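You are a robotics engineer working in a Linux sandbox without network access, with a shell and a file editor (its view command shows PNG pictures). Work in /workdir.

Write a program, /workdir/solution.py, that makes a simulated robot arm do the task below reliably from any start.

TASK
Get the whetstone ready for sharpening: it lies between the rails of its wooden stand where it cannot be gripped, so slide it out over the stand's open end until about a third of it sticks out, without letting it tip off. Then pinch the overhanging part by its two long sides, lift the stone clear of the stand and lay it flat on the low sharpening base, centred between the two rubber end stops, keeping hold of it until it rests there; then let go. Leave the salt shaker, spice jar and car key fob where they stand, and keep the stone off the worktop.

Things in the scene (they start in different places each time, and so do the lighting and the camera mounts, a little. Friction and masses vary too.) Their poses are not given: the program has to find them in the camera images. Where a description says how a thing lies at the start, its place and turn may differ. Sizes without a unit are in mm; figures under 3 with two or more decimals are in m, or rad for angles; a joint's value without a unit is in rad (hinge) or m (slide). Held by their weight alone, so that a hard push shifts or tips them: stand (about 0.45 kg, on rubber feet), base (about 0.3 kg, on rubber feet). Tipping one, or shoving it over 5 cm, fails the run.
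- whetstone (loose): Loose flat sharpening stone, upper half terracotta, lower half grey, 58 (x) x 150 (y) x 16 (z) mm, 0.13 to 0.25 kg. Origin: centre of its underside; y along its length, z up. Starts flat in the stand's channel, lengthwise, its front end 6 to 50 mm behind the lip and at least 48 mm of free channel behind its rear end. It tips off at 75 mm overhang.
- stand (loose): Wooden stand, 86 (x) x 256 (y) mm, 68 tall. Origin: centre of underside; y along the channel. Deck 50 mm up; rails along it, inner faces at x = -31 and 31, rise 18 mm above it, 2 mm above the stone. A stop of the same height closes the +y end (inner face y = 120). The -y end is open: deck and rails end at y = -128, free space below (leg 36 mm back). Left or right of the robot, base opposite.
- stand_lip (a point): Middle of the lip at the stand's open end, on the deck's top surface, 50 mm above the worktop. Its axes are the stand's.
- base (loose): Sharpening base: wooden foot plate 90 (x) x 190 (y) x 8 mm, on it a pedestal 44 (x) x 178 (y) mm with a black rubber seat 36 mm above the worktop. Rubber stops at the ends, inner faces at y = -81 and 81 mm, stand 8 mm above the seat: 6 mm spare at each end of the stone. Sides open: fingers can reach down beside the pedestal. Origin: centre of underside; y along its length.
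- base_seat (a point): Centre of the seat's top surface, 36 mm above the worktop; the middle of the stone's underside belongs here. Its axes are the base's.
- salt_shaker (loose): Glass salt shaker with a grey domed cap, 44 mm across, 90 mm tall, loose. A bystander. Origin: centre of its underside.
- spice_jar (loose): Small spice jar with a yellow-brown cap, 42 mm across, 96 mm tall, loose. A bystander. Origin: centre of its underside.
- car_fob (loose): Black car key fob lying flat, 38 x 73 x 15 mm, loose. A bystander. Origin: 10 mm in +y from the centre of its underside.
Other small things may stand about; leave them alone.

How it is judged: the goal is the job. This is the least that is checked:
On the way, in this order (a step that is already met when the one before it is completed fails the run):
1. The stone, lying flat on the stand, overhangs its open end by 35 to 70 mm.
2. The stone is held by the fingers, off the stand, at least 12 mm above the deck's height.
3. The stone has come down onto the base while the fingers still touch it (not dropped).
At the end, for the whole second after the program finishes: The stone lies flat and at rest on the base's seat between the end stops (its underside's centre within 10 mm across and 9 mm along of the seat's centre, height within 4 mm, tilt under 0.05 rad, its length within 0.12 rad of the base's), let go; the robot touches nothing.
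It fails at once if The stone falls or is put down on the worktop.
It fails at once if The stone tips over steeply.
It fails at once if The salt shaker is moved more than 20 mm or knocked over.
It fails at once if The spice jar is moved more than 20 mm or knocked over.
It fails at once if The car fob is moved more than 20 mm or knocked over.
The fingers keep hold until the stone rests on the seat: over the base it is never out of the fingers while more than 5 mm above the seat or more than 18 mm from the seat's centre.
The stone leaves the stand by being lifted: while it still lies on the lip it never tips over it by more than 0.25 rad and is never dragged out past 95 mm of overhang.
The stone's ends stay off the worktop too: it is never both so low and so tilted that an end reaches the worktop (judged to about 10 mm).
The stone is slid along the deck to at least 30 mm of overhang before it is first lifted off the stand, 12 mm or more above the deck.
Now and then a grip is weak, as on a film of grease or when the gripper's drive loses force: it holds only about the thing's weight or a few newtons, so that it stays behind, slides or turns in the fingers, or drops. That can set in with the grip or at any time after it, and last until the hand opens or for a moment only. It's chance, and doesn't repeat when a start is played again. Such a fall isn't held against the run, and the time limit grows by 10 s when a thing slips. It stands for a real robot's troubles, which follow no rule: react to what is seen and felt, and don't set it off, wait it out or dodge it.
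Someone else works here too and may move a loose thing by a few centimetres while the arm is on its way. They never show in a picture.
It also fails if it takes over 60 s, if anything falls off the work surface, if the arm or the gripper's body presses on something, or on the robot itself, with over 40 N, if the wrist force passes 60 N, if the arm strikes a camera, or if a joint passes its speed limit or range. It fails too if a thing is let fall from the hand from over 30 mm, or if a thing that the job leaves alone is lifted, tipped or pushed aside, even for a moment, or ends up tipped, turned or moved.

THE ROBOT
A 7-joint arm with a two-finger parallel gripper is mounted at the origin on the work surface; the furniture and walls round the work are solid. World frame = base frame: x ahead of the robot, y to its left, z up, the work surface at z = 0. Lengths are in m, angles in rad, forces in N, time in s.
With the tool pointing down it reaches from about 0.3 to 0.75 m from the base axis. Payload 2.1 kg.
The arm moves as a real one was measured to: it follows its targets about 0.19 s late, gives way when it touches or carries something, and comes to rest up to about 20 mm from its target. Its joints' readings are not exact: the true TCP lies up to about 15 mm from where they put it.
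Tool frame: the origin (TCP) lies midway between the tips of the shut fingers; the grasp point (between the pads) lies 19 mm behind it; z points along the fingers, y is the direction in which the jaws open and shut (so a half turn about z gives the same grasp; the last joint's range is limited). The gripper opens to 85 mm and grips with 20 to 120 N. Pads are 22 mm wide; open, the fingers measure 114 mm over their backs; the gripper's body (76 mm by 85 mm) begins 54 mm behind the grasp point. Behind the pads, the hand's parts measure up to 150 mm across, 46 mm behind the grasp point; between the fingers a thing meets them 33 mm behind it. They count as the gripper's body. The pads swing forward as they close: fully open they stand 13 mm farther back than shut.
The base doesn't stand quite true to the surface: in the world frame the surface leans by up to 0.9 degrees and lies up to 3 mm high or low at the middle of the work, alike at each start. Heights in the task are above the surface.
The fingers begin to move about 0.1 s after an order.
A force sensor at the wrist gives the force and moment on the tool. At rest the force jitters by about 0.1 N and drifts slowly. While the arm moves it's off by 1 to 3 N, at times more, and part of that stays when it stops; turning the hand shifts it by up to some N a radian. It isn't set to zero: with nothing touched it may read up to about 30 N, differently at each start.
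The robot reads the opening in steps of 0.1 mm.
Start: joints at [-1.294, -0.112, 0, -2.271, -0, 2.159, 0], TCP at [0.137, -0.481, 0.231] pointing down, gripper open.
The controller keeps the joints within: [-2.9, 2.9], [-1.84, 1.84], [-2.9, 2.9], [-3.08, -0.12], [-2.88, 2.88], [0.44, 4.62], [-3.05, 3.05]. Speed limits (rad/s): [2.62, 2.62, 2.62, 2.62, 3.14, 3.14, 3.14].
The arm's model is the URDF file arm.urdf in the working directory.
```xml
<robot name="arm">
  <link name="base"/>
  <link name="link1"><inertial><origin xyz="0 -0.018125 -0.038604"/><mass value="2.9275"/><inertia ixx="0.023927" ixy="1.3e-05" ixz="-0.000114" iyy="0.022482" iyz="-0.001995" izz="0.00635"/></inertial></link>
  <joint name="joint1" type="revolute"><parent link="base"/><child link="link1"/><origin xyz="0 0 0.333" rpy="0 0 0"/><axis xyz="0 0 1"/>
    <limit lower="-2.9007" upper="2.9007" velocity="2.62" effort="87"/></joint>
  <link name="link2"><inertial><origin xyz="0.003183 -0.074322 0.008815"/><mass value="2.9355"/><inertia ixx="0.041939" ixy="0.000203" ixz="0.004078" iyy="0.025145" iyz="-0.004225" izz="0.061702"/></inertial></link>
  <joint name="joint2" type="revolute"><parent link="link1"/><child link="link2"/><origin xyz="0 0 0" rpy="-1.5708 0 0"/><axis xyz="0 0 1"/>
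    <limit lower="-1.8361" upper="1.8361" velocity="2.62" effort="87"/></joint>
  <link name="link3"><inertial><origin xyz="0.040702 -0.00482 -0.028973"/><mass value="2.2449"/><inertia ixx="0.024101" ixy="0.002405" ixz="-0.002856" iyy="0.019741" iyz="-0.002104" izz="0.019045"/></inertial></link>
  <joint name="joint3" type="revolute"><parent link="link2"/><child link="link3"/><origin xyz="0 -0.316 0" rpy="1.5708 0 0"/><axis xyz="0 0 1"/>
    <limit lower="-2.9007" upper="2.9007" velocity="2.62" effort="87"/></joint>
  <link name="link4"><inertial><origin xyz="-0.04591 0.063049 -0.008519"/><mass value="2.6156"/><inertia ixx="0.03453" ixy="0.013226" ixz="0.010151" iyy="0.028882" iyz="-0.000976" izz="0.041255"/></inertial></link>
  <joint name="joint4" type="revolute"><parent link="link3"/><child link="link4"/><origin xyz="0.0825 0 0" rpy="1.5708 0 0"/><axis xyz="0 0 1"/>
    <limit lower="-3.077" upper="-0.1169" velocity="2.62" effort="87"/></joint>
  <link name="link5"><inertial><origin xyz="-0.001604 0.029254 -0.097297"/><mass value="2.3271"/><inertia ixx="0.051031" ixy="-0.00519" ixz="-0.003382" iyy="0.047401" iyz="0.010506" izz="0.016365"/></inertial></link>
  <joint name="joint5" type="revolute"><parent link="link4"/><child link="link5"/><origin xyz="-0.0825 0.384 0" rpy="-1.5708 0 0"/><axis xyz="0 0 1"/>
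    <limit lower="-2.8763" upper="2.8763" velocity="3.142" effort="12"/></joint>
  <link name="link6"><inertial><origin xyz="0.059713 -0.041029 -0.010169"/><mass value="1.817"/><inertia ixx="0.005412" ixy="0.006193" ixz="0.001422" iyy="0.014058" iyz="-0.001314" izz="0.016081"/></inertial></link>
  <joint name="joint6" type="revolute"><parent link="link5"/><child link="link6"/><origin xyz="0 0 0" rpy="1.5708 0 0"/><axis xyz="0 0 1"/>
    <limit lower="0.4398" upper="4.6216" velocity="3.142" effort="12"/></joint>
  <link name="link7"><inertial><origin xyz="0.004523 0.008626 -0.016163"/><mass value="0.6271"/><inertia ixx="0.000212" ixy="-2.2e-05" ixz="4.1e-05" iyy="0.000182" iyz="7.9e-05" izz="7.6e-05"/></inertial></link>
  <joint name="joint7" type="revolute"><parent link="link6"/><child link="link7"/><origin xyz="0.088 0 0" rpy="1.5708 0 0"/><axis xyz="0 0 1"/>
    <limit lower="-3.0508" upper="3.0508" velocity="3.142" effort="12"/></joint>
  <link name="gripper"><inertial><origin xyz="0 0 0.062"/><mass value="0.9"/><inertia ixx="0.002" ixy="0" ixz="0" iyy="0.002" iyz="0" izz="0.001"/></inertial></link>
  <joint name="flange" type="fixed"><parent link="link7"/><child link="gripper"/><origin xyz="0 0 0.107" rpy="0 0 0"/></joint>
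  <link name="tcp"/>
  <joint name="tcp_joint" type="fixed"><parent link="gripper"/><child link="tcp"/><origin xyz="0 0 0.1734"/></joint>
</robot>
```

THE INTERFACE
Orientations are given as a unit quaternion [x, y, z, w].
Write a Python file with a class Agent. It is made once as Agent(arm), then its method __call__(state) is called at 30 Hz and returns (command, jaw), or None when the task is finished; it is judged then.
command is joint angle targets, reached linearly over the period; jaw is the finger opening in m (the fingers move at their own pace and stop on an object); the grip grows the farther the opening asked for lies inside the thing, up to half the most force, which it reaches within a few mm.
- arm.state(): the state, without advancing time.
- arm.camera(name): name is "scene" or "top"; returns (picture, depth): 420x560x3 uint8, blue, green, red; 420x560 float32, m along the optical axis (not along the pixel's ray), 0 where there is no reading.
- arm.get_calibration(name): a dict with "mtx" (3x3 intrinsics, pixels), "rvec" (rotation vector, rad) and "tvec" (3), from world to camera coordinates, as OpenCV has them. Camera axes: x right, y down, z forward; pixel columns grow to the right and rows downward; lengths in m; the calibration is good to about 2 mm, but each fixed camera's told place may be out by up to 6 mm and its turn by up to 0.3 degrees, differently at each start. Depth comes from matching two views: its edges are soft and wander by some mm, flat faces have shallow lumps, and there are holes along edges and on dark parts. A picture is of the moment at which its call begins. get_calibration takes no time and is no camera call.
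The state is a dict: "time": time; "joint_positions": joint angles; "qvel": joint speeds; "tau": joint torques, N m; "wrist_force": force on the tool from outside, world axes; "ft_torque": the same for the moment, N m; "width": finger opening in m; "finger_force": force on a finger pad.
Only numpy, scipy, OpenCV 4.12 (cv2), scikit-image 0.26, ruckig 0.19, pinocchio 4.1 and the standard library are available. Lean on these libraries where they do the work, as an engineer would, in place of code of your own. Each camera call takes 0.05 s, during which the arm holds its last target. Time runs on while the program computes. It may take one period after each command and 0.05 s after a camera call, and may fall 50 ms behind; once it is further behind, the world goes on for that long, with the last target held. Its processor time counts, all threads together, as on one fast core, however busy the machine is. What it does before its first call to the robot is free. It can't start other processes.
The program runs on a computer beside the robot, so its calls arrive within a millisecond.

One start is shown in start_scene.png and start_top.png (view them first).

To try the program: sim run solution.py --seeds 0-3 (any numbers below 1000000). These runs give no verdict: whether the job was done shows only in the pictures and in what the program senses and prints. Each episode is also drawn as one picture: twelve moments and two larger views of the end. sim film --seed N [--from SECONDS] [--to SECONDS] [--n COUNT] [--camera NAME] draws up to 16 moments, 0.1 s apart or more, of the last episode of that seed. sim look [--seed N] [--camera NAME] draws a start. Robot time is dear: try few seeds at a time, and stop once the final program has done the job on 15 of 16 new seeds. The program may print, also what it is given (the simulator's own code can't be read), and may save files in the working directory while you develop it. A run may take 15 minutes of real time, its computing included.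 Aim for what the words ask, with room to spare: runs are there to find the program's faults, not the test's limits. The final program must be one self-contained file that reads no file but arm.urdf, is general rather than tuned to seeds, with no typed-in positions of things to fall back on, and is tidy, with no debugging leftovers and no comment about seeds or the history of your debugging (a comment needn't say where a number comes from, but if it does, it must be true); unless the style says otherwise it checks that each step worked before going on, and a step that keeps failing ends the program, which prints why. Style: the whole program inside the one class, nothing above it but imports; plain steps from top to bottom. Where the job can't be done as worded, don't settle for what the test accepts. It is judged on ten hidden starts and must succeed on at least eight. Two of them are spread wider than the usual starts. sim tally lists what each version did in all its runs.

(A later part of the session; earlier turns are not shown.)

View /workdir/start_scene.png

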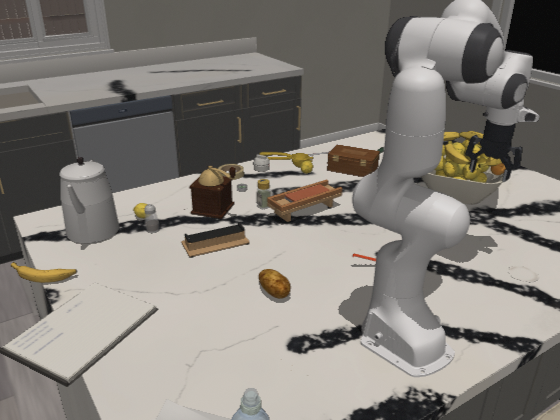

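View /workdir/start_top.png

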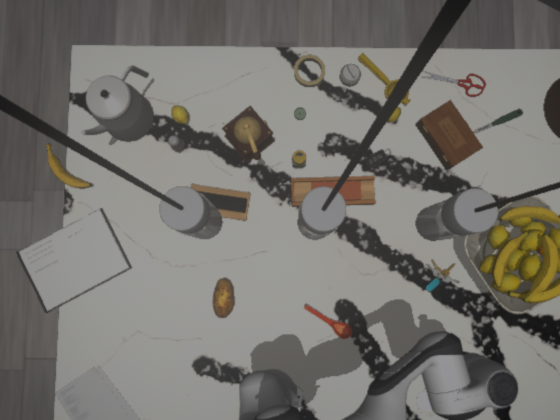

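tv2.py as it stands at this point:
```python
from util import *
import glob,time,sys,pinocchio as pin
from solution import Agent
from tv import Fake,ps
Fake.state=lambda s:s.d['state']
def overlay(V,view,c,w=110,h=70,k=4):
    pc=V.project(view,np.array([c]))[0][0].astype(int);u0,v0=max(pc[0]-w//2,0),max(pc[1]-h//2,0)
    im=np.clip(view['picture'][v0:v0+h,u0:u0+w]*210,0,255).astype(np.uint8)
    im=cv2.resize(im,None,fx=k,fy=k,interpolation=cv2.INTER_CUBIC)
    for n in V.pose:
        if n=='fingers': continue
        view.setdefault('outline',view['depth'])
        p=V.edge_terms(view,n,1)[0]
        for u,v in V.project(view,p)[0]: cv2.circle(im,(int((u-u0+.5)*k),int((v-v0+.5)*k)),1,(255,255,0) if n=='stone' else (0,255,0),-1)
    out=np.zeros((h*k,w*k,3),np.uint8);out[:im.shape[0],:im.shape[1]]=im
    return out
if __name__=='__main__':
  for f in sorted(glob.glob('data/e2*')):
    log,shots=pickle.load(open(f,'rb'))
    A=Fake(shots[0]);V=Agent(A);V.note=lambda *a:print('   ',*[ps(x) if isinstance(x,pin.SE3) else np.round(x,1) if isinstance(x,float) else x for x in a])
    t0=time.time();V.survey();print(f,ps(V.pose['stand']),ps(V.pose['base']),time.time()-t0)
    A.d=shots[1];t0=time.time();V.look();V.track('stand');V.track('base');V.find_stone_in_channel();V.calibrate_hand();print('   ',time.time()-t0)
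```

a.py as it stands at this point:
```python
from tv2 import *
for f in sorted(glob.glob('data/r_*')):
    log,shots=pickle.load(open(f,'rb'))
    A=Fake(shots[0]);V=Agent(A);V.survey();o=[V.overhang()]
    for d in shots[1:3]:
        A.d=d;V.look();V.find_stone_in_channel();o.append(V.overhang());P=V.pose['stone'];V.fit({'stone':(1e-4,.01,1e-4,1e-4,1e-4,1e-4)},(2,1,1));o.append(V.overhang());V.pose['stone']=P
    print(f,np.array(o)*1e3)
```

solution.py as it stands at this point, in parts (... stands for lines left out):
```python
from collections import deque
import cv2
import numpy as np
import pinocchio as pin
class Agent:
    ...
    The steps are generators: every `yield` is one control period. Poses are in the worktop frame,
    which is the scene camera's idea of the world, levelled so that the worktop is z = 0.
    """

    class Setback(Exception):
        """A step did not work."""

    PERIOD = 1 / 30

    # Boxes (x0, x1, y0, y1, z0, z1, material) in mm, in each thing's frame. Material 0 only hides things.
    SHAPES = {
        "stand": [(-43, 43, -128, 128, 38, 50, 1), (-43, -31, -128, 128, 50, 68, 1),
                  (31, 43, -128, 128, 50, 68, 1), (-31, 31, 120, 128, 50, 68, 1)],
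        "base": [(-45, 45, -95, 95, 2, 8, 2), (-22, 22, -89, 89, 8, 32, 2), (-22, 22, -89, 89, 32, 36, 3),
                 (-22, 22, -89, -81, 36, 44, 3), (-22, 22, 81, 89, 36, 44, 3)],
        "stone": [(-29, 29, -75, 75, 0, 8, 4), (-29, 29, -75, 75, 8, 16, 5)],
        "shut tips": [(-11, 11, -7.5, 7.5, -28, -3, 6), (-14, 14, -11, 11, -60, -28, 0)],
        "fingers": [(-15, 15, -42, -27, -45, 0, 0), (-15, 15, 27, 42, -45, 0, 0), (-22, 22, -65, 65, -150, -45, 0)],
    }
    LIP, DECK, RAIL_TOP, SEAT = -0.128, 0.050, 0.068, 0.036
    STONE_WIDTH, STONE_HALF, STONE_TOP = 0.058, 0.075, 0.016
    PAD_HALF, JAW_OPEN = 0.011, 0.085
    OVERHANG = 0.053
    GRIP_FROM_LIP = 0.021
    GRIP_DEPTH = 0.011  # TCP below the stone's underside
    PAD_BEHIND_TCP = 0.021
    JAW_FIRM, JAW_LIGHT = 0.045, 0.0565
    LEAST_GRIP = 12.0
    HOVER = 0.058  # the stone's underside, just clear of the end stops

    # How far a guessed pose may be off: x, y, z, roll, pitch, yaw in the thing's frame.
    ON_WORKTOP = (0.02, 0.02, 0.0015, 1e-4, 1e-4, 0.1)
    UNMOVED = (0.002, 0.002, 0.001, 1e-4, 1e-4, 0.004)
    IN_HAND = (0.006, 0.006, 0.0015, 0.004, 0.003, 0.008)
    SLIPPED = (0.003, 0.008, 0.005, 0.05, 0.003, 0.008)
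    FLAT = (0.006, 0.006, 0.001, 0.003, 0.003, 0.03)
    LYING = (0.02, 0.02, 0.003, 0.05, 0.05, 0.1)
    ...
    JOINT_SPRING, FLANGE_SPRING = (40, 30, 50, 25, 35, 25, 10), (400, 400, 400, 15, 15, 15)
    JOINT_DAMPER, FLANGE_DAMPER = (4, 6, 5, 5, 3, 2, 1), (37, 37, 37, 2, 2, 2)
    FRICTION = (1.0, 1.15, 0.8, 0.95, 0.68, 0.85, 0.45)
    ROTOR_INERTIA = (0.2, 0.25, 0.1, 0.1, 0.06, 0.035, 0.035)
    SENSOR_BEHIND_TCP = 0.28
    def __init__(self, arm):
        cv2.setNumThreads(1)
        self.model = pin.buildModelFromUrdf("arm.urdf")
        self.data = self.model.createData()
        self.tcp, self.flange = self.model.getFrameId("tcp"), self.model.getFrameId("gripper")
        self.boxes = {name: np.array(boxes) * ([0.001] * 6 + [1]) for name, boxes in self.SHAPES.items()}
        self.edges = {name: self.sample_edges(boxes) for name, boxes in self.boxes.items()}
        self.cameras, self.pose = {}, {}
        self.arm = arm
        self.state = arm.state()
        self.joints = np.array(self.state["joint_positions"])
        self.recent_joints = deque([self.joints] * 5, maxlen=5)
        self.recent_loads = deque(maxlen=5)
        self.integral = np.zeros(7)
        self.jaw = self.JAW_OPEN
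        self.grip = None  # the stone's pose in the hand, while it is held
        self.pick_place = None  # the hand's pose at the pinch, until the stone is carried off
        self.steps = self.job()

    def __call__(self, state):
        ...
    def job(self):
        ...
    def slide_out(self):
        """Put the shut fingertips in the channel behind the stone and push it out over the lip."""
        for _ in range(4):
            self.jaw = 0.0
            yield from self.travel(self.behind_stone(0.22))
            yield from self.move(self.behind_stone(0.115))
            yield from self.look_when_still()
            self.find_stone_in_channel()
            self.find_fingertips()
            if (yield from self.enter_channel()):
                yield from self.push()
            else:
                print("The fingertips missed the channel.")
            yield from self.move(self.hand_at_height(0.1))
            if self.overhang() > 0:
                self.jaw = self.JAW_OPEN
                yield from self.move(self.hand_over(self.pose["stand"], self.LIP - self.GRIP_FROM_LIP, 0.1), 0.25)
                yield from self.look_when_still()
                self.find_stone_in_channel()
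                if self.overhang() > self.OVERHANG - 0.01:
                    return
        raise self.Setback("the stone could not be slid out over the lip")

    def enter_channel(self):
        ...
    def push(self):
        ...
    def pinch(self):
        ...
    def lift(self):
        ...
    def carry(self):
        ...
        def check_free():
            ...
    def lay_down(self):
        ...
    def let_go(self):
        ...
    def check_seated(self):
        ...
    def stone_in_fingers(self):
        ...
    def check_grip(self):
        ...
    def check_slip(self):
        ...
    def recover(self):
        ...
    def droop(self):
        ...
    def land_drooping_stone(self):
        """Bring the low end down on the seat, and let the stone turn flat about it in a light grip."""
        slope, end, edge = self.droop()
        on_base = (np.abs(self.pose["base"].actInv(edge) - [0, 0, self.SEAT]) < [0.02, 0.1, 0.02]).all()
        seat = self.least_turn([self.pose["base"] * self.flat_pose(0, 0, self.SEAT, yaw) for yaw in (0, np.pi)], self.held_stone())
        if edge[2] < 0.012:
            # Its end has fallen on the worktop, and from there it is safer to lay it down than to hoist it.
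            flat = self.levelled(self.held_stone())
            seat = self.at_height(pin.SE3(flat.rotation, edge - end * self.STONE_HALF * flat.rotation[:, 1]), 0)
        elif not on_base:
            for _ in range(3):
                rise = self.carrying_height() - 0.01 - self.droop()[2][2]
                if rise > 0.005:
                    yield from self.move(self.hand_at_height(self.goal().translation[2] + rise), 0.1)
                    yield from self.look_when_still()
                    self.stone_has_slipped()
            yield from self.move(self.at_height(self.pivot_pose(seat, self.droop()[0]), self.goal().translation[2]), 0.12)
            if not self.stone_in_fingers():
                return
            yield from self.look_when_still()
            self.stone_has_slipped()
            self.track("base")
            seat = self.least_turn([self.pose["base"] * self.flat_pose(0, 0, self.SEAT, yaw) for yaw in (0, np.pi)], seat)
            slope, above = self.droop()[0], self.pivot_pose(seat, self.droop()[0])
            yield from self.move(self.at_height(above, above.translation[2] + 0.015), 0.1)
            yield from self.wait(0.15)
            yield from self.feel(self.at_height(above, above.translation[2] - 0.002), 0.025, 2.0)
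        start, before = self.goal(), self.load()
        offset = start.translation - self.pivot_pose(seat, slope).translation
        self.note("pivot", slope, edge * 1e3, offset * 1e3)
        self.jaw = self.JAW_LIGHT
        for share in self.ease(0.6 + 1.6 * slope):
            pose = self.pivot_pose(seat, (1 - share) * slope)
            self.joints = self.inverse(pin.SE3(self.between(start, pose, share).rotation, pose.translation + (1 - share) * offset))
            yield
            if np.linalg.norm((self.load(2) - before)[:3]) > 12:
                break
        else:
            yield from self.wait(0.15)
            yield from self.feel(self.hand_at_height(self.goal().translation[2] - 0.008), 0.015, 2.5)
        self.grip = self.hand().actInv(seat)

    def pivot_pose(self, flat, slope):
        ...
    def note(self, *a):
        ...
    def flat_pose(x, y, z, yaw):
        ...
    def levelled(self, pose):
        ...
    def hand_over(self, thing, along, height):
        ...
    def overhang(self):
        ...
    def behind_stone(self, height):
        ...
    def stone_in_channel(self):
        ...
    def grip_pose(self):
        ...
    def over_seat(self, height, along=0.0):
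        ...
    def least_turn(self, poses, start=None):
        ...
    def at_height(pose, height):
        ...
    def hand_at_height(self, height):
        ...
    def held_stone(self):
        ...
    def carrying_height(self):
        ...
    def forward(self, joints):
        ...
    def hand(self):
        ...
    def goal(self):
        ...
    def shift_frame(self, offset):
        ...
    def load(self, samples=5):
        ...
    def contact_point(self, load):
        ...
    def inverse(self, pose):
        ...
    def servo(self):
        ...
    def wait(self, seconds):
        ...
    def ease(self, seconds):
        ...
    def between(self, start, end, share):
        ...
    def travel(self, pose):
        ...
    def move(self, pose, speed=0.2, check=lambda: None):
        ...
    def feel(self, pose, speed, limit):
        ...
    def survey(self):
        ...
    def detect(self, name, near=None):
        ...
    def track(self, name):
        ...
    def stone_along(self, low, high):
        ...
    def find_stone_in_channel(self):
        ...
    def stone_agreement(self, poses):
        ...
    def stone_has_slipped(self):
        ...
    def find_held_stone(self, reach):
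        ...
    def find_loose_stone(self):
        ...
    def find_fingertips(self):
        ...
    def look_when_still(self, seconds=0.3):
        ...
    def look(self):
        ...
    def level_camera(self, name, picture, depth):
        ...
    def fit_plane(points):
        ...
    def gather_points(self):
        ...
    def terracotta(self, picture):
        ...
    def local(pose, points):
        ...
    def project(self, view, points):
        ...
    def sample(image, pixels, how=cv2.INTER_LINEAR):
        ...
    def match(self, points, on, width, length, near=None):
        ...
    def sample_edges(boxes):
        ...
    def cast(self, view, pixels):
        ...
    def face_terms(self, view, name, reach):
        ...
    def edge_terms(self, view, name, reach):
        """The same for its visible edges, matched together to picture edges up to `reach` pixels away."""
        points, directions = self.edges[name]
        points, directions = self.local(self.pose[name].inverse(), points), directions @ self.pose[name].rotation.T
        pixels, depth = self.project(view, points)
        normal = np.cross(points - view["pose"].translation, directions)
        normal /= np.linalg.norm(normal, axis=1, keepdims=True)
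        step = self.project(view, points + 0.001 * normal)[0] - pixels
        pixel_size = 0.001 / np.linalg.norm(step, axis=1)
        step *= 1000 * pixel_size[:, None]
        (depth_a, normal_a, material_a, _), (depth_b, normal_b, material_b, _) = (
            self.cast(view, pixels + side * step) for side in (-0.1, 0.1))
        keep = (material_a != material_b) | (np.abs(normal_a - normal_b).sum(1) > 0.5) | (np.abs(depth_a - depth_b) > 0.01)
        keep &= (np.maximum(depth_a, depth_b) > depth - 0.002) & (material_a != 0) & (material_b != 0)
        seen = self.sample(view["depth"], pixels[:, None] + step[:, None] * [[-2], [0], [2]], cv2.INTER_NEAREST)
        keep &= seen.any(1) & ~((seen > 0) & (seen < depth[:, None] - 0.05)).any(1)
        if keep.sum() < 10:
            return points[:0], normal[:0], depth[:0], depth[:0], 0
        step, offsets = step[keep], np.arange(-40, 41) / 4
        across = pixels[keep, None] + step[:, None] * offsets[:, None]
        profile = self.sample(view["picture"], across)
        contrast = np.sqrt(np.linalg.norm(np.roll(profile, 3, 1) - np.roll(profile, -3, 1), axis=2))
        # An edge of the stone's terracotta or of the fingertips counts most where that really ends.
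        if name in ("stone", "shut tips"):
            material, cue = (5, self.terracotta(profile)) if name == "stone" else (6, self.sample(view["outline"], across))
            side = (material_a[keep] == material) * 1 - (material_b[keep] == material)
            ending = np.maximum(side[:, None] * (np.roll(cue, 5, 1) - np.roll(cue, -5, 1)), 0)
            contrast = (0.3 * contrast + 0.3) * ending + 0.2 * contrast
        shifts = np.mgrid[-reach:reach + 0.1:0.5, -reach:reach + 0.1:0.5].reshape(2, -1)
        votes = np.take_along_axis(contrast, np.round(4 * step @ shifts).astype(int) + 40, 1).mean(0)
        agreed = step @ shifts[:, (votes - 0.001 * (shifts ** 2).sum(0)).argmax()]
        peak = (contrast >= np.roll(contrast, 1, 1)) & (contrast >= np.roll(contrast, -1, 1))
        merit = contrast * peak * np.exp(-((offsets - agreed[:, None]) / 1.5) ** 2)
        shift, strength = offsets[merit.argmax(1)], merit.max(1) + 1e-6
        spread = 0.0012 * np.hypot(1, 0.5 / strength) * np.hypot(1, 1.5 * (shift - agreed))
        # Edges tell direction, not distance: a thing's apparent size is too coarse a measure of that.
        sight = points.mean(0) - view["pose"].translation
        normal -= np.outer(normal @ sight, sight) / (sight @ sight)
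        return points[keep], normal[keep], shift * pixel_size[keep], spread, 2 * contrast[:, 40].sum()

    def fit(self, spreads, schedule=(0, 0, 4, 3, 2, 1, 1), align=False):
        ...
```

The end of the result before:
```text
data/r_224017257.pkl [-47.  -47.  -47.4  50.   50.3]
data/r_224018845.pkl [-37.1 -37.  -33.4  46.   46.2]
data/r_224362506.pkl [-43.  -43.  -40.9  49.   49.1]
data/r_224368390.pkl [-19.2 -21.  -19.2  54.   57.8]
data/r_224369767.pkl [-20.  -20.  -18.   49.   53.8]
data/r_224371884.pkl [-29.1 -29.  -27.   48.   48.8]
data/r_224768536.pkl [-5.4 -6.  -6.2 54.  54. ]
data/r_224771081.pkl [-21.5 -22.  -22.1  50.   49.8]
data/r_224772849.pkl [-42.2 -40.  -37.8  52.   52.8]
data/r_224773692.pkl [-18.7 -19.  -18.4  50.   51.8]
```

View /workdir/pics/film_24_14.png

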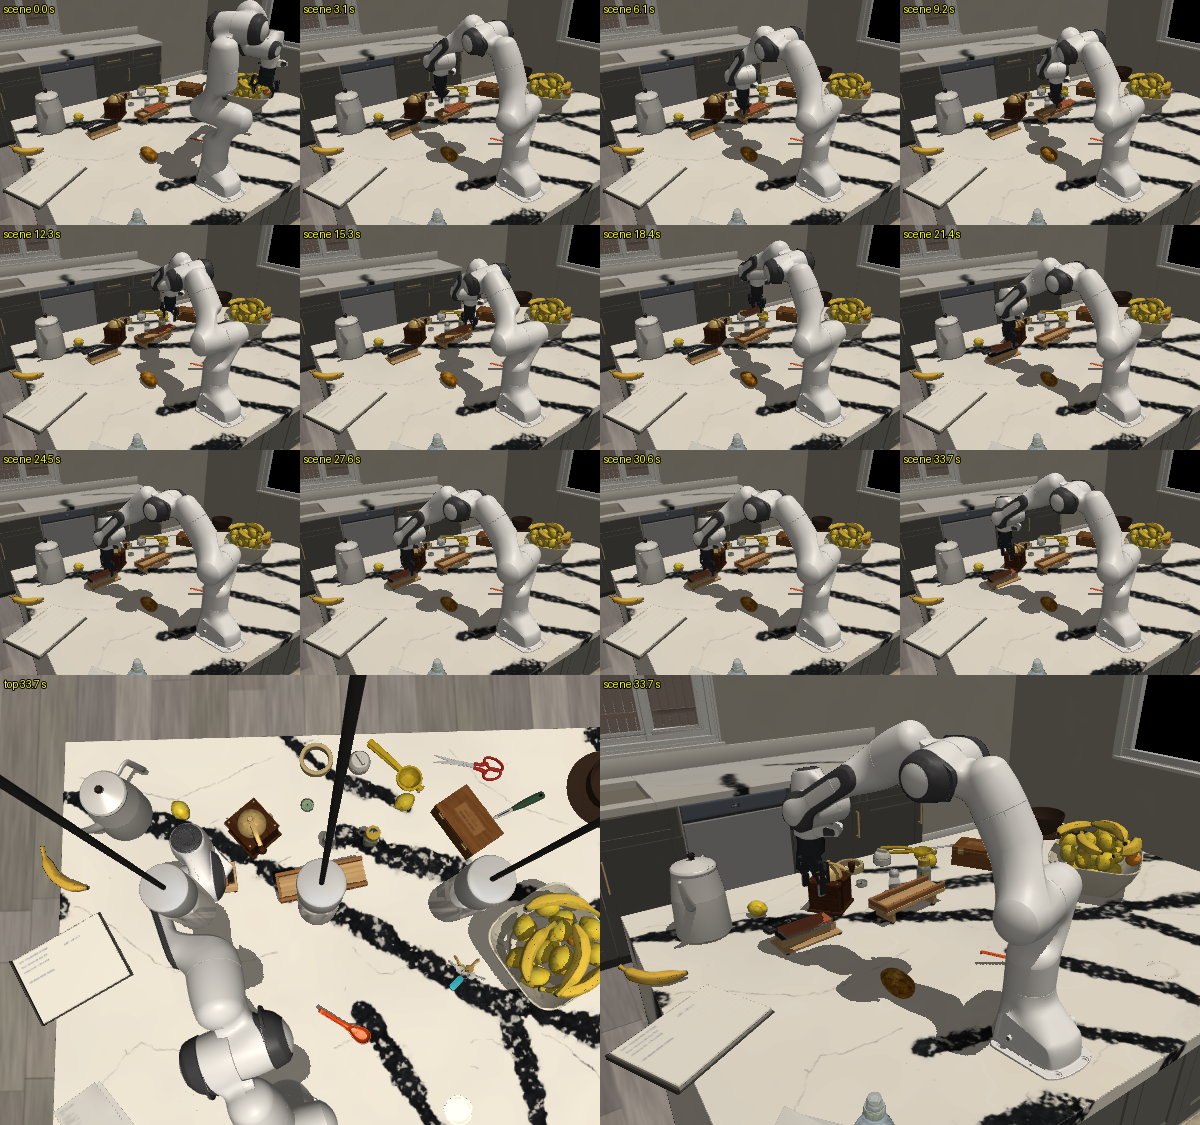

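```bash
cd /workdir; python3 - <<'E'
exec(open('ed.py').read())
rep('''                self.jaw = self.JAW_OPEN
                yield from self.move(self.hand_over(self.pose["stand"], self.LIP - self.GRIP_FROM_LIP, 0.1), 0.25)
''','''                yield from self.move(self.hand_over(self.pose["stand"], self.LIP - self.GRIP_FROM_LIP, 0.1), 0.25)
                self.jaw = self.JAW_OPEN
''')
save()
E
cat > ramp.py <<'E'

    def lift(s):
        for j in (.053,.055,.056,.0565,.057,.0574,.0577,.0579,.0581,.0583):
            s.jaw=j; yield from s.wait(.3); print(j,s.state['width'],s.state['finger_force'])
        raise SystemError('end')
E
cat solution.py devtail.py ramp.py > dev.py; sim run dev.py --seeds 15 | head -30
```

```text
seed 15: ran (20.77 s, 0.87 s of it while the program computed)
  peaks (forces smoothed over 0.04 s; joint_speed as a share of its limit): {'wrist_N': 6.04, 'joint_speed': 0.57}
  printed:
      4.7 track stand [ 603.5  121.4    1.3    0.    -0.  -229.7] 1209.3462
      4.7 overhang -42.0
      4.7 tips [-10.8   3.9 -12.5] 5.0443
      7.1 deck True 1.4732
     10.5 pushed 53.0419
     13.3 track stand [ 603.8  121.4    1.1    0.    -0.  -231.4] 1446.675
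     13.3 overhang 54.0
     16.5 grip 0.0569 64.5537 [-0.6 -0.1  0.8 -0.1  0.2  0.1] [  -41.8    -0.    -10.3  3140.5    -1.3 -1570.9]
    0.053 0.056886000000000006 64.55247044563293
    0.055 0.056886000000000006 64.553142786026
    0.056 0.056886000000000006 64.55073952674866
    0.0565 0.056886000000000006 64.55245971679688
    0.057 0.057114000000000005 49.36498761177063
    0.0574 0.057456 29.974055886268616
    0.0577 0.057798 16.27059280872345
    0.0579 0.057912000000000005 8.453091233968735
    0.0581 0.058140000000000004 2.3612527549266815
    0.0583 0.058254 0.27911727083846927
    Traceback (most recent call last):
      File "/workdir/dev.py", line 946, in __call__
        r = super().__call__(st)
      File "/workdir/dev.py", line 79, in __call__
        next(self.steps)
        ~~~~^^^^^^^^^^^^
      File "/workdir/dev.py", line 96, in job
        yield from self.lift()
      File "/workdir/dev.py", line 960, in lift
```

```bash
cd /workdir; python3 - <<'E'
exec(open('ed.py').read())
rep('0.045, 0.0565','0.045, 0.0577')
rep('''        self.jaw = self.JAW_LIGHT
        for share''','''        for share''')
rep('''            if np.linalg.norm((self.load(2) - before)[:3]) > 12:
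                break
''','''            resistance = np.linalg.norm((self.load(2) - before)[:3])
            if resistance > 15:
                break
            if resistance > 2.5:
                self.jaw = self.JAW_LIGHT
''')
rep("and let the stone turn flat about it in a light grip.","and let the stone turn flat about it, easing the grip if it resists.")
save()
E
cat > weak.py <<'E'

_Dev = Agent
class Agent(_Dev):
    t0 = None; over = False
    def lift(s):
        if WHEN == 'lift' and s.t0 is None: s.t0 = s.state['time'] + DELAY
        yield from super().lift()
    def over_seat(s, *a):
        if WHEN == 'carry' and s.t0 is None: s.t0 = s.state['time'] + DELAY
        return super().over_seat(*a)
    def lay_down(s):
        if WHEN == 'lay' and s.t0 is None: s.t0 = s.state['time'] + DELAY
        yield from super().lay_down()
    def __call__(s, st):
        on = s.t0 is not None and s.t0 <= st['time'] < s.t0 + DUR and not s.over
        if s.t0 is not None and s.t0 <= st['time'] < s.t0 + DUR + .3 and not s.over and GREASE: st = dict(st, finger_force=62.)
        r = super().__call__(st)
        if r is not None and on:
            if r[1] > .06: s.over = True
            elif not (JAW > .059 and st['time'] > s.t0 + .5): r = (r[0], JAW)
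        return r
E
cat > sc.sh <<'E'
# name seed when delay dur jaw grease
(cat solution.py devtail.py; echo "WHEN,DELAY,DUR,JAW,GREASE='$3',$4,$5,$6,$7"; cat weak.py) > dev_$1.py
sim run dev_$1.py --seeds $2 | grep -v -e 'track' -e ' alt ' > out_$1.txt
E
sh sc.sh A 16 lift 0 99 .05812 1; sh sc.sh B 17 carry .8 99 .05812 1;  sh sc.sh E 18 lay 0 99 .05812 1; tail -n +1 out_[ABE].txt
```

```text
==> out_A.txt <==
seed 16: ran (37.18 s, 1.97 s of it while the program computed)
  peaks (forces smoothed over 0.04 s; joint_speed as a share of its limit): {'wrist_N': 7.76, 'joint_speed': 0.62}; upsets: ['base was moved 20 mm at 27.4 s']
  printed:
      4.3 overhang -17.0
      4.3 tips [-4.3 14.4 -8.6] 10.7672
      6.5 deck True -3.6389
      9.4 pushed 53.4281
     12.3 overhang 48.0
     15.5 grip 0.057 63.5661 [-0.3 -0.6  1.8 -0.1  0.2  0. ] [  -48.4    -0.1   -10.4 -3140.8    -1.5 -1569.6]
    Setback: the grip has lost its force.
     20.5 loose [ 544.2 -388.9   52.6  -47.7  -58.2  -90. ] [ 543.6 -390.3   49.7  -29.5   27.9  -78.6] [18.5 28.2]
     20.5 overhang 48.0
     24.5 grip 0.057 63.4702 [-0.5 -0.2  2.2 -0.   0.2  0. ] [  -48.1    -0.1   -10.5 -3140.4    -1.7 -1569.6]
     25.4 slip? 0.163 0.1654 [   0.    -0.9    0.3 -120.    -0.2   -0.2]
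     25.4 carry 0.0923
     29.5 slip? 0.5139 0.5139 [ 0.  0.  0. -0.  0.  0.]
     29.5 held [ -1.7 -12.4   3.2  -0.7   1.8   5.3]
     29.5 over base [-20.5  -6.4  60.5  -2.4   1.6   7.2]
     30.7 slip? 0.6119 0.6119 [ 0. 14.  0. -0.  0.  0.]
     30.7 held [ 0.2  1.7  0.  -0.6  1.6  2.8]
     30.7 over base [-0.5  2.1 58.7  0.1 -0.1  1.4]
     33.4 slip? 0.7616 0.7616 [-0.  7.  0. -0.  0.  0.]
     33.4 held [-1.2 -1.4  0.9 -0.4  1.4  1.3]
     33.4 touchdown True -2.1131 35.3463 [-1.6 -0.7  0.2]
     35.7 final [-1.4 -1.1 36.5 -2.2  1.3  7.7] 0.6176
    The stone lies on the base.
    data/r_224966184.pkl
seed 16 drawn, picture: /workdir/pics/film_26_16.png
1 run

==> out_B.txt <==
seed 17: ran (27.48 s, 1.38 s of it while the program computed)
  peaks (forces smoothed over 0.04 s; joint_speed as a share of its limit): {'wrist_N': 6.95, 'joint_speed': 0.59}
  printed:
      4.8 overhang -19.0
      4.8 tips [-6.3  9.8 -6.6] 23.2887
      7.4 deck True 5.8165
     10.4 pushed 53.0611
     13.2 overhang 50.0
     16.9 grip 0.0573 63.59 [-0.1  0.1  2.   0.1  0.1 -0. ] [  -46.2     0.    -10.7  3141.4     0.7 -1571.5]
     17.9 slip? 0.6606 0.6606 [ 0.  0.  0.  0.  0. -0.]
     17.9 carry 0.0986
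     21.4 slip? 0.7173 0.7173 [0. 7. 0. 0. 0. 0.]
     21.4 held [ 6.1  3.4  1.7 -4.1  1.7 13. ]
     21.4 over base [ 5.3  4.4 58.9 -2.9  0.5  8. ]
     23.8 slip? 0.745 0.745 [ 0.  7.  0. -0.  0.  0.]
     23.8 held [-0.1 -4.4  0.4 -1.7  0.7  6.5]
     23.8 touchdown True -0.3252 -9.802 [ 1.3 -4.6  0. ]
     26.0 final [ 1.2 -5.  36.9  2.6  1.9 24.9] 0.7696
    The stone lies on the base.
    data/r_225007647.pkl
seed 17 drawn, picture: /workdir/pics/film_27_17.png
1 run

==> out_E.txt <==
seed 18: ran (28.11 s, 1.48 s of it while the program computed)
  peaks (forces smoothed over 0.04 s; joint_speed as a share of its limit): {'wrist_N': 8.53, 'joint_speed': 0.62}; upsets: ['base was moved 35 mm at 18.4 s']
  printed:
      4.3 overhang -19.0
      4.3 tips [-5.7  4.7 -8.5] 12.9896
      6.5 deck True -4.18
      9.4 pushed 52.7078
     12.3 overhang 49.0
     15.4 grip 0.057 63.2609 [-0.   0.1  0.4  0.   0.1  0. ] [  -46.7    -0.    -10.3 -3141.1    -0.2 -1570.4]
     16.4 slip? 0.5448 0.6238 [  0.   -0.7  -2.8 -60.   -0.   -0. ]
     16.4 carry 0.0988
     20.4 slip? 0.5783 0.6114 [   0.   -14.8    2.1 -120.    -0.1   -0. ]
     20.4 held [ -1.2 -10.4   1.2  -2.4   2.3  10.4]
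     20.4 over base [-32.7 -27.6  60.9  -3.8   2.9  22. ]
     21.8 slip? 0.5973 0.5973 [-0. 21.  0.  0.  0. -0.]
     21.8 held [-0.   6.4 -0.4 -4.   1.5  8.1]
     21.8 over base [-0.5  5.9 57.6 -2.6  0.3  4.9]
     24.4 slip? 0.6644 0.6644 [-0. 14.  0. -0.  0. -0.]
     24.4 held [ 0.2 -7.8  0.9 -0.1  2.5  1.8]
     24.4 touchdown True -2.0424 -13.375 [ 0.5 -7.5 -0.3]
     26.6 final [ 0.5 -6.5 35.8  1.7  2.4 19.3] 0.6686
    The stone lies on the base.
    data/r_225052436.pkl
seed 18 drawn, picture: /workdir/pics/film_28_18.png
1 run
```

```bash
cd /workdir; cat > a.py <<'E'
from tv2 import *
out=[];o2=[]
for f,i in [('224771081',-2),('224768536',-2),('224773692',-2),('224772849',-2),('225052436',4),('225052436',5),('225052436',6),('225007647',4),('225007647',5)]:
    log,shots=pickle.load(open(f'data/r_{f}.pkl','rb'))
    A=Fake(shots[0]);V=Agent(A);V.survey();d=shots[i]
    A.d=d;V.look();v=V.views[0];V.pose={n:pin.SE3(p) for n,p in d['fits'][-1][1].items()};V.pose['base']=pin.SE3([x for x in d['fits'] if 'base' in x[0]][0][1]['base'])
    T=V.pose['stone'];r=V.pose['base'].actInv(T);print(ps(r),d.get('truth'))
    if 'truth' in d: T=V.pose['base']*V.flat_pose(r.translation[0],d['truth'],.036,0)
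    y,x=np.meshgrid(np.arange(120,20,-.2),np.arange(45,-70,-.5));P=np.c_[x.ravel(),y.ravel(),np.full(x.size,16)]/1e3
    px=V.project(v,V.local(T.inverse(),P))[0].reshape(*x.shape,2);im=np.clip(np.sqrt(V.sample(v['picture'],px))*230,0,255).astype(np.uint8)
    ray=T.rotation.T@(T.translation-v['pose'].translation);ray/=-ray[2]
    for dz,c in((0,(0,255,0)),(8,(255,255,0)),(16,(0,0,255))):
        o=-ray*dz;cv2.rectangle(im,(int((120-75-o[1])*5),int((45-29-o[0])*2)),(600,int((45+29-o[0])*2)),c)
    out.append(im)
cv2.imwrite('m.png',np.vstack([np.hstack(out[i:i+3]) for i in (0,3,6)]))
for f in ('225052436','225007647'):
    log,_=pickle.load(open(f'data/r_{f}.pkl','rb'));print([(round(l[0]['time'],1),round(l[0]['width']*1e3,1),round(l[0]['finger_force'])) for l in log[::12] if l[0]['time']>18])
E
python3 a.py
```

View /workdir/m.png

```text
[ 1.1  3.3 36.6  0.4 -0.4 -1.9] 0.0019935458368713806
[ 2.1 -3.4 35.6 -1.1  2.5  4.5] -0.0010011257883840077
[-0.5 -0.7 38.2  2.3  1.8  0.2] -0.00011125736512747819
[ 3.  -1.7 35.1 -0.3  0.9 -2.6] 0.0008737677628677287
[ -3.4 -22.8  63.4  -3.9   2.9   9.1] None
[-0.5  5.9 57.6 -2.6  0.3  4.9] None
[ 0.5 -7.5 35.7  0.8  2.1 -0.5] None
[ 5.3  4.4 58.9 -2.9  0.5  8. ] None
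[ 1.3 -4.6 36.  -0.5 -1.1  6. ] None
[(18.2, 57.0, 64), (18.6, 57.0, 63), (19.0, 57.0, 64), (19.4, 57.0, 64), (19.8, 57.0, 64), (20.2, 58.1, 62), (20.9, 58.1, 62), (21.3, 58.1, 62), (22.0, 58.1, 62), (22.4, 58.1, 62), (22.8, 58.1, 62), (23.2, 58.1, 62), (23.6, 58.1, 62), (24.0, 58.1, 62), (24.7, 61.9, 0), (25.1, 80.1, 0), (25.5, 80.1, 0), (25.9, 80.1, 0), (26.3, 80.1, 0)]
[(18.2, 57.3, 64), (18.6, 57.3, 64), (19.0, 57.3, 64), (19.4, 57.3, 63), (19.8, 58.1, 62), (20.2, 58.1, 62), (20.6, 58.1, 62), (21.0, 58.1, 62), (21.7, 58.1, 62), (22.1, 58.1, 62), (22.5, 58.1, 62), (22.9, 58.1, 62), (23.3, 58.1, 62), (24.0, 58.3, 22), (24.4, 80.3, 0), (24.8, 80.3, 0), (25.2, 80.3, 0), (25.6, 80.3, 0)]
```

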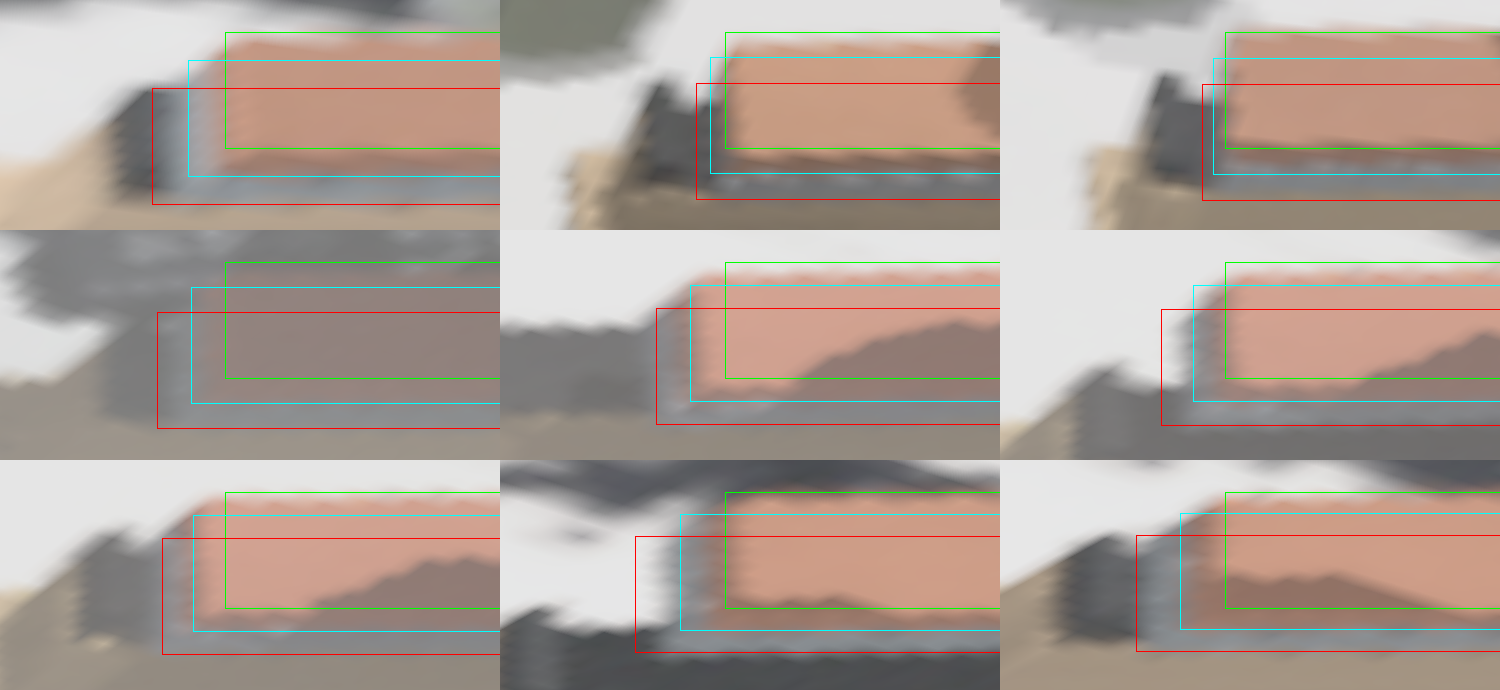

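```bash
cd /workdir; python3 - <<'E'
exec(open('ed.py').read())
rep('contrast = (0.3 * contrast + 0.3) * ending + 0.2 * contrast','contrast = (self.KA * contrast + self.KB) * ending + self.KC * contrast')
rep('    PERIOD = 1 / 30\n','    PERIOD = 1 / 30\n    KA, KB, KC = .3, .3, .2\n')
save()
E
cat > bench2.py <<'E'
from tv2 import *
from multiprocessing import Pool
import itertools
m=pin.buildModelFromUrdf('arm.urdf');dd=m.createData()
PAR=[(8,16,.3,.3,.2)]+[(a,b,*k) for a,b in [(8,16),(8,14),(9,14),(10,14),(11,14),(10,15),(11,15.5)] for k in [(.3,.3,.2),(.3,.3,.05),(0,.5,.02),(1,.1,.4)]]
def one(f):
    log,shots=pickle.load(open(f,'rb'))
    A=Fake(shots[0]);V=Agent(A);V.survey();S=[]
    for d in shots[3:]:
        fits=[x for x in d['fits'] if 'stone' in x[0]]
        if not fits: continue
        P={n:pin.SE3(p) for n,p in fits[-1][1].items()}
        bf=[x for x in d['fits'] if x[0]==['base']]
        if len(bf)==2 and np.linalg.norm(bf[0][1]['base']-bf[1][1]['base'])>.03 and 'fingers' in P and len(S)==0 and abs(pin.SE3(bf[1][1]['base']).actInv(P['stone']).translation[2]-.06)<.01: continue
        if bf: P['base']=pin.SE3(bf[0][1]['base'])
        rel=P['base'].actInv(P['stone'])
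        if abs(rel.translation[:2]).max()>.04: continue
        A.d=d;V.look();V.pose=dict(P);V.fit({'base':V.ON_WORKTOP});P['base']=V.pose['base']
        pin.framesForwardKinematics(m,dd,d['state']['joint_positions']);h=dd.oMf[m.getFrameId('tcp')].translation.copy()
        S.append((d,V.views,P,h))
    if not S: return None
    held=[s for s in S if 'fingers' in s[2]];td=held[-1];probe='truth' in td[0];res=[]
    for par in PAR:
        V.boxes['stone']=np.array([(-29,29,-75,75,0,par[0],4),(-29,29,-75,75,par[0],par[1],5)])*([.001]*6+[1]);V.edges['stone']=V.sample_edges(V.boxes['stone']);V.KA,V.KB,V.KC=par[2:]
        E=[]
        for d,views,P,h in S:
            V.views=views;B=P['base'];dk=B.rotation.T@(h-td[3]) if 'fingers' in P else np.zeros(3)
            if 'fingers' not in P and probe: continue
            r=B.actInv(P['stone']).translation;e=[]
            for dx,dy in((.004,.007),(-.004,-.007),(-.003,.002),(.003,-.002)):
                V.pose=dict(P);V.pose['stone']=B*V.flat_pose(r[0]+dx,r[1]+dy,.036+dk[2],0);V.fit({'stone':V.IN_HAND},(4,2,1,1));e.append((B.actInv(V.pose['stone']).translation-dk-[0,0,.036])*1e3)
            E.append(e)
        E=np.array(E);res.append((E[...,1].std(),E[...,0].std(),E[...,2].mean(),E[...,0].mean(),E[...,1].mean()-td[0]['truth']*1e3 if probe else np.nan))
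    return res
if __name__=='__main__':
    with Pool(4) as p: r=np.array([x for x in p.map(one,[f for f in sorted(glob.glob('data/r_*'))]) if x])
    np.set_printoptions(precision=1)
    for i,par in enumerate(PAR): print(par,'sdy %.2f max %.1f sdx %.2f z %.1f±%.1f x %.1f'%(r[:,i,0].mean(),r[:,i,0].max(),r[:,i,1].mean(),r[:,i,2].mean(),r[:,i,2].std(),r[:,i,3].mean()),r[:,i,4][~np.isnan(r[:,i,4])])
E
time OMP_NUM_THREADS=1 python3 bench2.py
```

```text
(8, 16, 0.3, 0.3, 0.2) sdy 1.76 max 3.5 sdx 0.98 z 0.3±0.9 x 0.2 [-1.  -0.5 -1.5 -0.2]
(8, 16, 0.3, 0.3, 0.2) sdy 1.77 max 3.5 sdx 0.98 z 0.3±0.9 x 0.2 [-1.  -0.5 -1.5 -0.2]
(8, 16, 0.3, 0.3, 0.05) sdy 1.59 max 3.1 sdx 0.92 z 0.4±1.0 x 0.2 [-1.  -1.1 -1.5 -0.1]
(8, 16, 0, 0.5, 0.02) sdy 1.67 max 3.0 sdx 1.02 z 0.4±0.8 x 0.3 [-1.3 -1.8 -1.8 -0.1]
(8, 16, 1, 0.1, 0.4) sdy 1.75 max 3.6 sdx 1.04 z 0.5±1.0 x 0.1 [-0.9 -0.6 -1.3 -0.2]
(8, 14, 0.3, 0.3, 0.2) sdy 1.42 max 3.5 sdx 0.90 z 1.4±1.0 x -0.0 [-0.8 -0.9 -0.8 -0.1]
(8, 14, 0.3, 0.3, 0.05) sdy 1.43 max 3.4 sdx 0.85 z 1.4±1.0 x 0.0 [-1.  -1.8 -0.7 -0.1]
(8, 14, 0, 0.5, 0.02) sdy 1.55 max 3.3 sdx 1.02 z 1.4±0.9 x 0.2 [-1.2 -1.3 -0.9 -0.1]
(8, 14, 1, 0.1, 0.4) sdy 1.49 max 3.5 sdx 0.95 z 1.4±1.0 x -0.1 [-0.6 -0.4 -0.6 -0.1]
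(9, 14, 0.3, 0.3, 0.2) sdy 1.50 max 4.0 sdx 0.85 z 1.0±0.9 x -0.3 [-0.5 -1.  -0.  -0.2]
(9, 14, 0.3, 0.3, 0.05) sdy 1.45 max 3.8 sdx 0.88 z 1.0±0.9 x -0.3 [-0.1 -1.1 -0.1 -0.1]
(9, 14, 0, 0.5, 0.02) sdy 1.46 max 3.3 sdx 0.91 z 1.1±0.9 x -0.1 [-0.9 -1.3 -0.3 -0. ]
(9, 14, 1, 0.1, 0.4) sdy 1.60 max 3.7 sdx 0.89 z 1.1±0.9 x -0.2 [-0.2 -0.4  0.1 -0.1]
(10, 14, 0.3, 0.3, 0.2) sdy 1.24 max 3.1 sdx 1.01 z 0.8±0.8 x -0.3 [-0.6 -1.2  0.6 -0.1]
(10, 14, 0.3, 0.3, 0.05) sdy 1.39 max 3.6 sdx 0.99 z 0.8±0.8 x -0.4 [-0.2 -1.4  0.6 -0.1]
(10, 14, 0, 0.5, 0.02) sdy 1.43 max 2.8 sdx 0.93 z 0.9±0.8 x -0.4 [-0.6 -0.4  0.3 -0. ]
(10, 14, 1, 0.1, 0.4) sdy 1.43 max 3.2 sdx 0.94 z 0.9±0.9 x -0.3 [-0.5 -1.4  0.8 -0.1]
(11, 14, 0.3, 0.3, 0.2) sdy 1.06 max 2.1 sdx 0.91 z 0.7±0.8 x -0.4 [-0.2 -0.5  1.2 -0. ]
(11, 14, 0.3, 0.3, 0.05) sdy 1.16 max 2.3 sdx 0.99 z 0.6±0.8 x -0.5 [-0.2 -0.5  1.2 -0. ]
(11, 14, 0, 0.5, 0.02) sdy 1.27 max 3.1 sdx 0.97 z 0.6±0.7 x -0.7 [-0.4  0.4  1.  -0.1]
(11, 14, 1, 0.1, 0.4) sdy 1.34 max 3.0 sdx 0.91 z 0.7±0.8 x -0.3 [-0.1 -0.6  1.4 -0.1]
(10, 15, 0.3, 0.3, 0.2) sdy 1.41 max 3.8 sdx 0.85 z 0.3±0.9 x -0.5 [-0.7 -0.7  0.2 -0.1]
(10, 15, 0.3, 0.3, 0.05) sdy 1.50 max 3.6 sdx 0.86 z 0.3±0.9 x -0.6 [-0.5 -0.9  0.2 -0.2]
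(10, 15, 0, 0.5, 0.02) sdy 1.48 max 3.2 sdx 0.93 z 0.3±0.8 x -0.5 [-0.6 -1.2 -0.  -0.2]
(10, 15, 1, 0.1, 0.4) sdy 1.44 max 3.7 sdx 0.93 z 0.4±0.9 x -0.5 [-0.3 -0.7  0.4 -0.1]
(11, 15.5, 0.3, 0.3, 0.2) sdy 1.22 max 3.2 sdx 0.92 z -0.1±0.8 x -0.8 [-0.3  0.4  0.7 -0.1]
(11, 15.5, 0.3, 0.3, 0.05) sdy 1.36 max 3.8 sdx 0.86 z -0.2±0.8 x -0.9 [ 0.1  0.3  0.6 -0.1]
(11, 15.5, 0, 0.5, 0.02) sdy 1.31 max 2.9 sdx 0.91 z -0.1±0.8 x -0.8 [-0.3 -0.9  0.4 -0.1]
(11, 15.5, 1, 0.1, 0.4) sdy 1.45 max 3.7 sdx 0.87 z -0.1±0.9 x -0.7 [-0.4 -0.1  0.9 -0.1]

real	0m21.310s
user	1m15.950s
sys	0m0.654s
```

```bash
cd /workdir; python3 - <<'E'
s=open('bench2.py').read()
i=s.index('PAR=');j=s.index('\n',i)
s=s[:i]+"PAR=[(a,b,.3,.3,.2,ix,iy) for a,b in [(8,16),(8,14),(10,15),(11,14),(12,14),(12,15),(11,13)] for ix,iy in [(0,0),(0,2),(1,2),(1,3.5)]]"+s[j:]
s=s.replace("(-29,29,-75,75,par[0],par[1],5)","(-29+par[5],29-par[5],-75+par[6],75-par[6],par[0],par[1],5)").replace("par[2:]","par[2:5]")
open('bench2.py','w').write(s)
E
OMP_NUM_THREADS=1 python3 bench2.py
```

```text
(8, 16, 0.3, 0.3, 0.2, 0, 0) sdy 1.76 max 3.5 sdx 0.98 z 0.3±0.9 x 0.2 [-1.  -0.5 -1.5 -0.2]
(8, 16, 0.3, 0.3, 0.2, 0, 2) sdy 1.67 max 3.4 sdx 0.84 z 0.2±0.9 x 0.5 [0.3 0.8 0.3 1.1]
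(8, 16, 0.3, 0.3, 0.2, 1, 2) sdy 1.56 max 3.5 sdx 0.87 z -0.0±0.9 x 0.3 [0.5 0.8 0.5 0.9]
(8, 16, 0.3, 0.3, 0.2, 1, 3.5) sdy 1.57 max 3.0 sdx 0.95 z 0.0±0.9 x 0.3 [2.1 2.9 2.1 2.9]
(8, 14, 0.3, 0.3, 0.2, 0, 0) sdy 1.42 max 3.5 sdx 0.90 z 1.4±1.0 x -0.0 [-0.8 -0.9 -0.8 -0.1]
(8, 14, 0.3, 0.3, 0.2, 0, 2) sdy 1.46 max 3.7 sdx 0.80 z 1.2±0.9 x 0.2 [0.5 0.2 1.1 1.1]
(8, 14, 0.3, 0.3, 0.2, 1, 2) sdy 1.32 max 3.2 sdx 0.88 z 1.2±1.0 x 0.4 [0.7 0.9 1.3 0.9]
(8, 14, 0.3, 0.3, 0.2, 1, 3.5) sdy 1.17 max 2.6 sdx 0.96 z 1.2±0.9 x 0.4 [1.3 3.  2.8 3. ]
(10, 15, 0.3, 0.3, 0.2, 0, 0) sdy 1.42 max 3.8 sdx 0.86 z 0.3±0.9 x -0.6 [-0.7 -0.7  0.2 -0.1]
(10, 15, 0.3, 0.3, 0.2, 0, 2) sdy 1.25 max 2.8 sdx 0.81 z 0.3±0.8 x -0.5 [1.  1.7 2.1 1.2]
(10, 15, 0.3, 0.3, 0.2, 1, 2) sdy 1.31 max 2.7 sdx 0.93 z 0.4±0.9 x 0.0 [1.1 1.9 2.2 1.3]
(10, 15, 0.3, 0.3, 0.2, 1, 3.5) sdy 1.50 max 2.7 sdx 1.09 z 0.4±0.9 x -0.1 [2.3 4.  3.6 3.3]
(11, 14, 0.3, 0.3, 0.2, 0, 0) sdy 1.06 max 2.1 sdx 0.93 z 0.7±0.8 x -0.4 [-0.2 -0.5  1.2 -0. ]
(11, 14, 0.3, 0.3, 0.2, 0, 2) sdy 1.35 max 2.3 sdx 0.92 z 0.7±0.8 x -0.3 [1.1 1.4 3.1 1.3]
(11, 14, 0.3, 0.3, 0.2, 1, 2) sdy 1.28 max 2.2 sdx 1.01 z 0.8±0.8 x 0.1 [1.6 2.9 3.3 1.4]
(11, 14, 0.3, 0.3, 0.2, 1, 3.5) sdy 2.06 max 4.3 sdx 1.03 z 0.8±0.8 x 0.1 [2.1 5.  4.7 3.6]
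(12, 14, 0.3, 0.3, 0.2, 0, 0) sdy 1.05 max 2.1 sdx 0.95 z 0.4±0.7 x -0.7 [-0.   0.2  1.8 -0. ]
(12, 14, 0.3, 0.3, 0.2, 0, 2) sdy 1.50 max 2.5 sdx 1.02 z 0.4±0.7 x -0.7 [1.8 3.1 3.6 1.3]
(12, 14, 0.3, 0.3, 0.2, 1, 2) sdy 1.71 max 3.7 sdx 1.14 z 0.5±0.8 x -0.1 [2.2 3.9 3.9 1.4]
(12, 14, 0.3, 0.3, 0.2, 1, 3.5) sdy 2.75 max 6.6 sdx 1.18 z 0.5±0.7 x -0.2 [3.5 5.7 5.3 4.2]
(12, 15, 0.3, 0.3, 0.2, 0, 0) sdy 1.12 max 2.1 sdx 0.92 z -0.1±0.8 x -0.7 [-0.2 -0.2  1.5  0. ]
(12, 15, 0.3, 0.3, 0.2, 0, 2) sdy 1.36 max 2.3 sdx 0.96 z -0.1±0.8 x -0.7 [1.1 1.6 3.4 1.8]
(12, 15, 0.3, 0.3, 0.2, 1, 2) sdy 1.53 max 3.0 sdx 0.96 z 0.0±0.7 x -0.3 [1.8 2.  3.6 1.6]
(12, 15, 0.3, 0.3, 0.2, 1, 3.5) sdy 2.45 max 5.3 sdx 1.04 z 0.0±0.7 x -0.3 [2.7 6.  5.  3.6]
(11, 13, 0.3, 0.3, 0.2, 0, 0) sdy 1.07 max 2.0 sdx 0.90 z 1.2±0.7 x -0.5 [-0.1 -0.1  1.6 -0.1]
(11, 13, 0.3, 0.3, 0.2, 0, 2) sdy 1.70 max 3.5 sdx 0.99 z 1.1±0.8 x -0.5 [1.2 2.3 3.4 1.3]
(11, 13, 0.3, 0.3, 0.2, 1, 2) sdy 1.71 max 3.6 sdx 1.04 z 1.3±0.8 x 0.1 [1.7 4.3 3.6 1.7]
(11, 13, 0.3, 0.3, 0.2, 1, 3.5) sdy 2.47 max 6.5 sdx 1.26 z 1.3±0.8 x 0.1 [4.  5.1 5.1 3.7]
```

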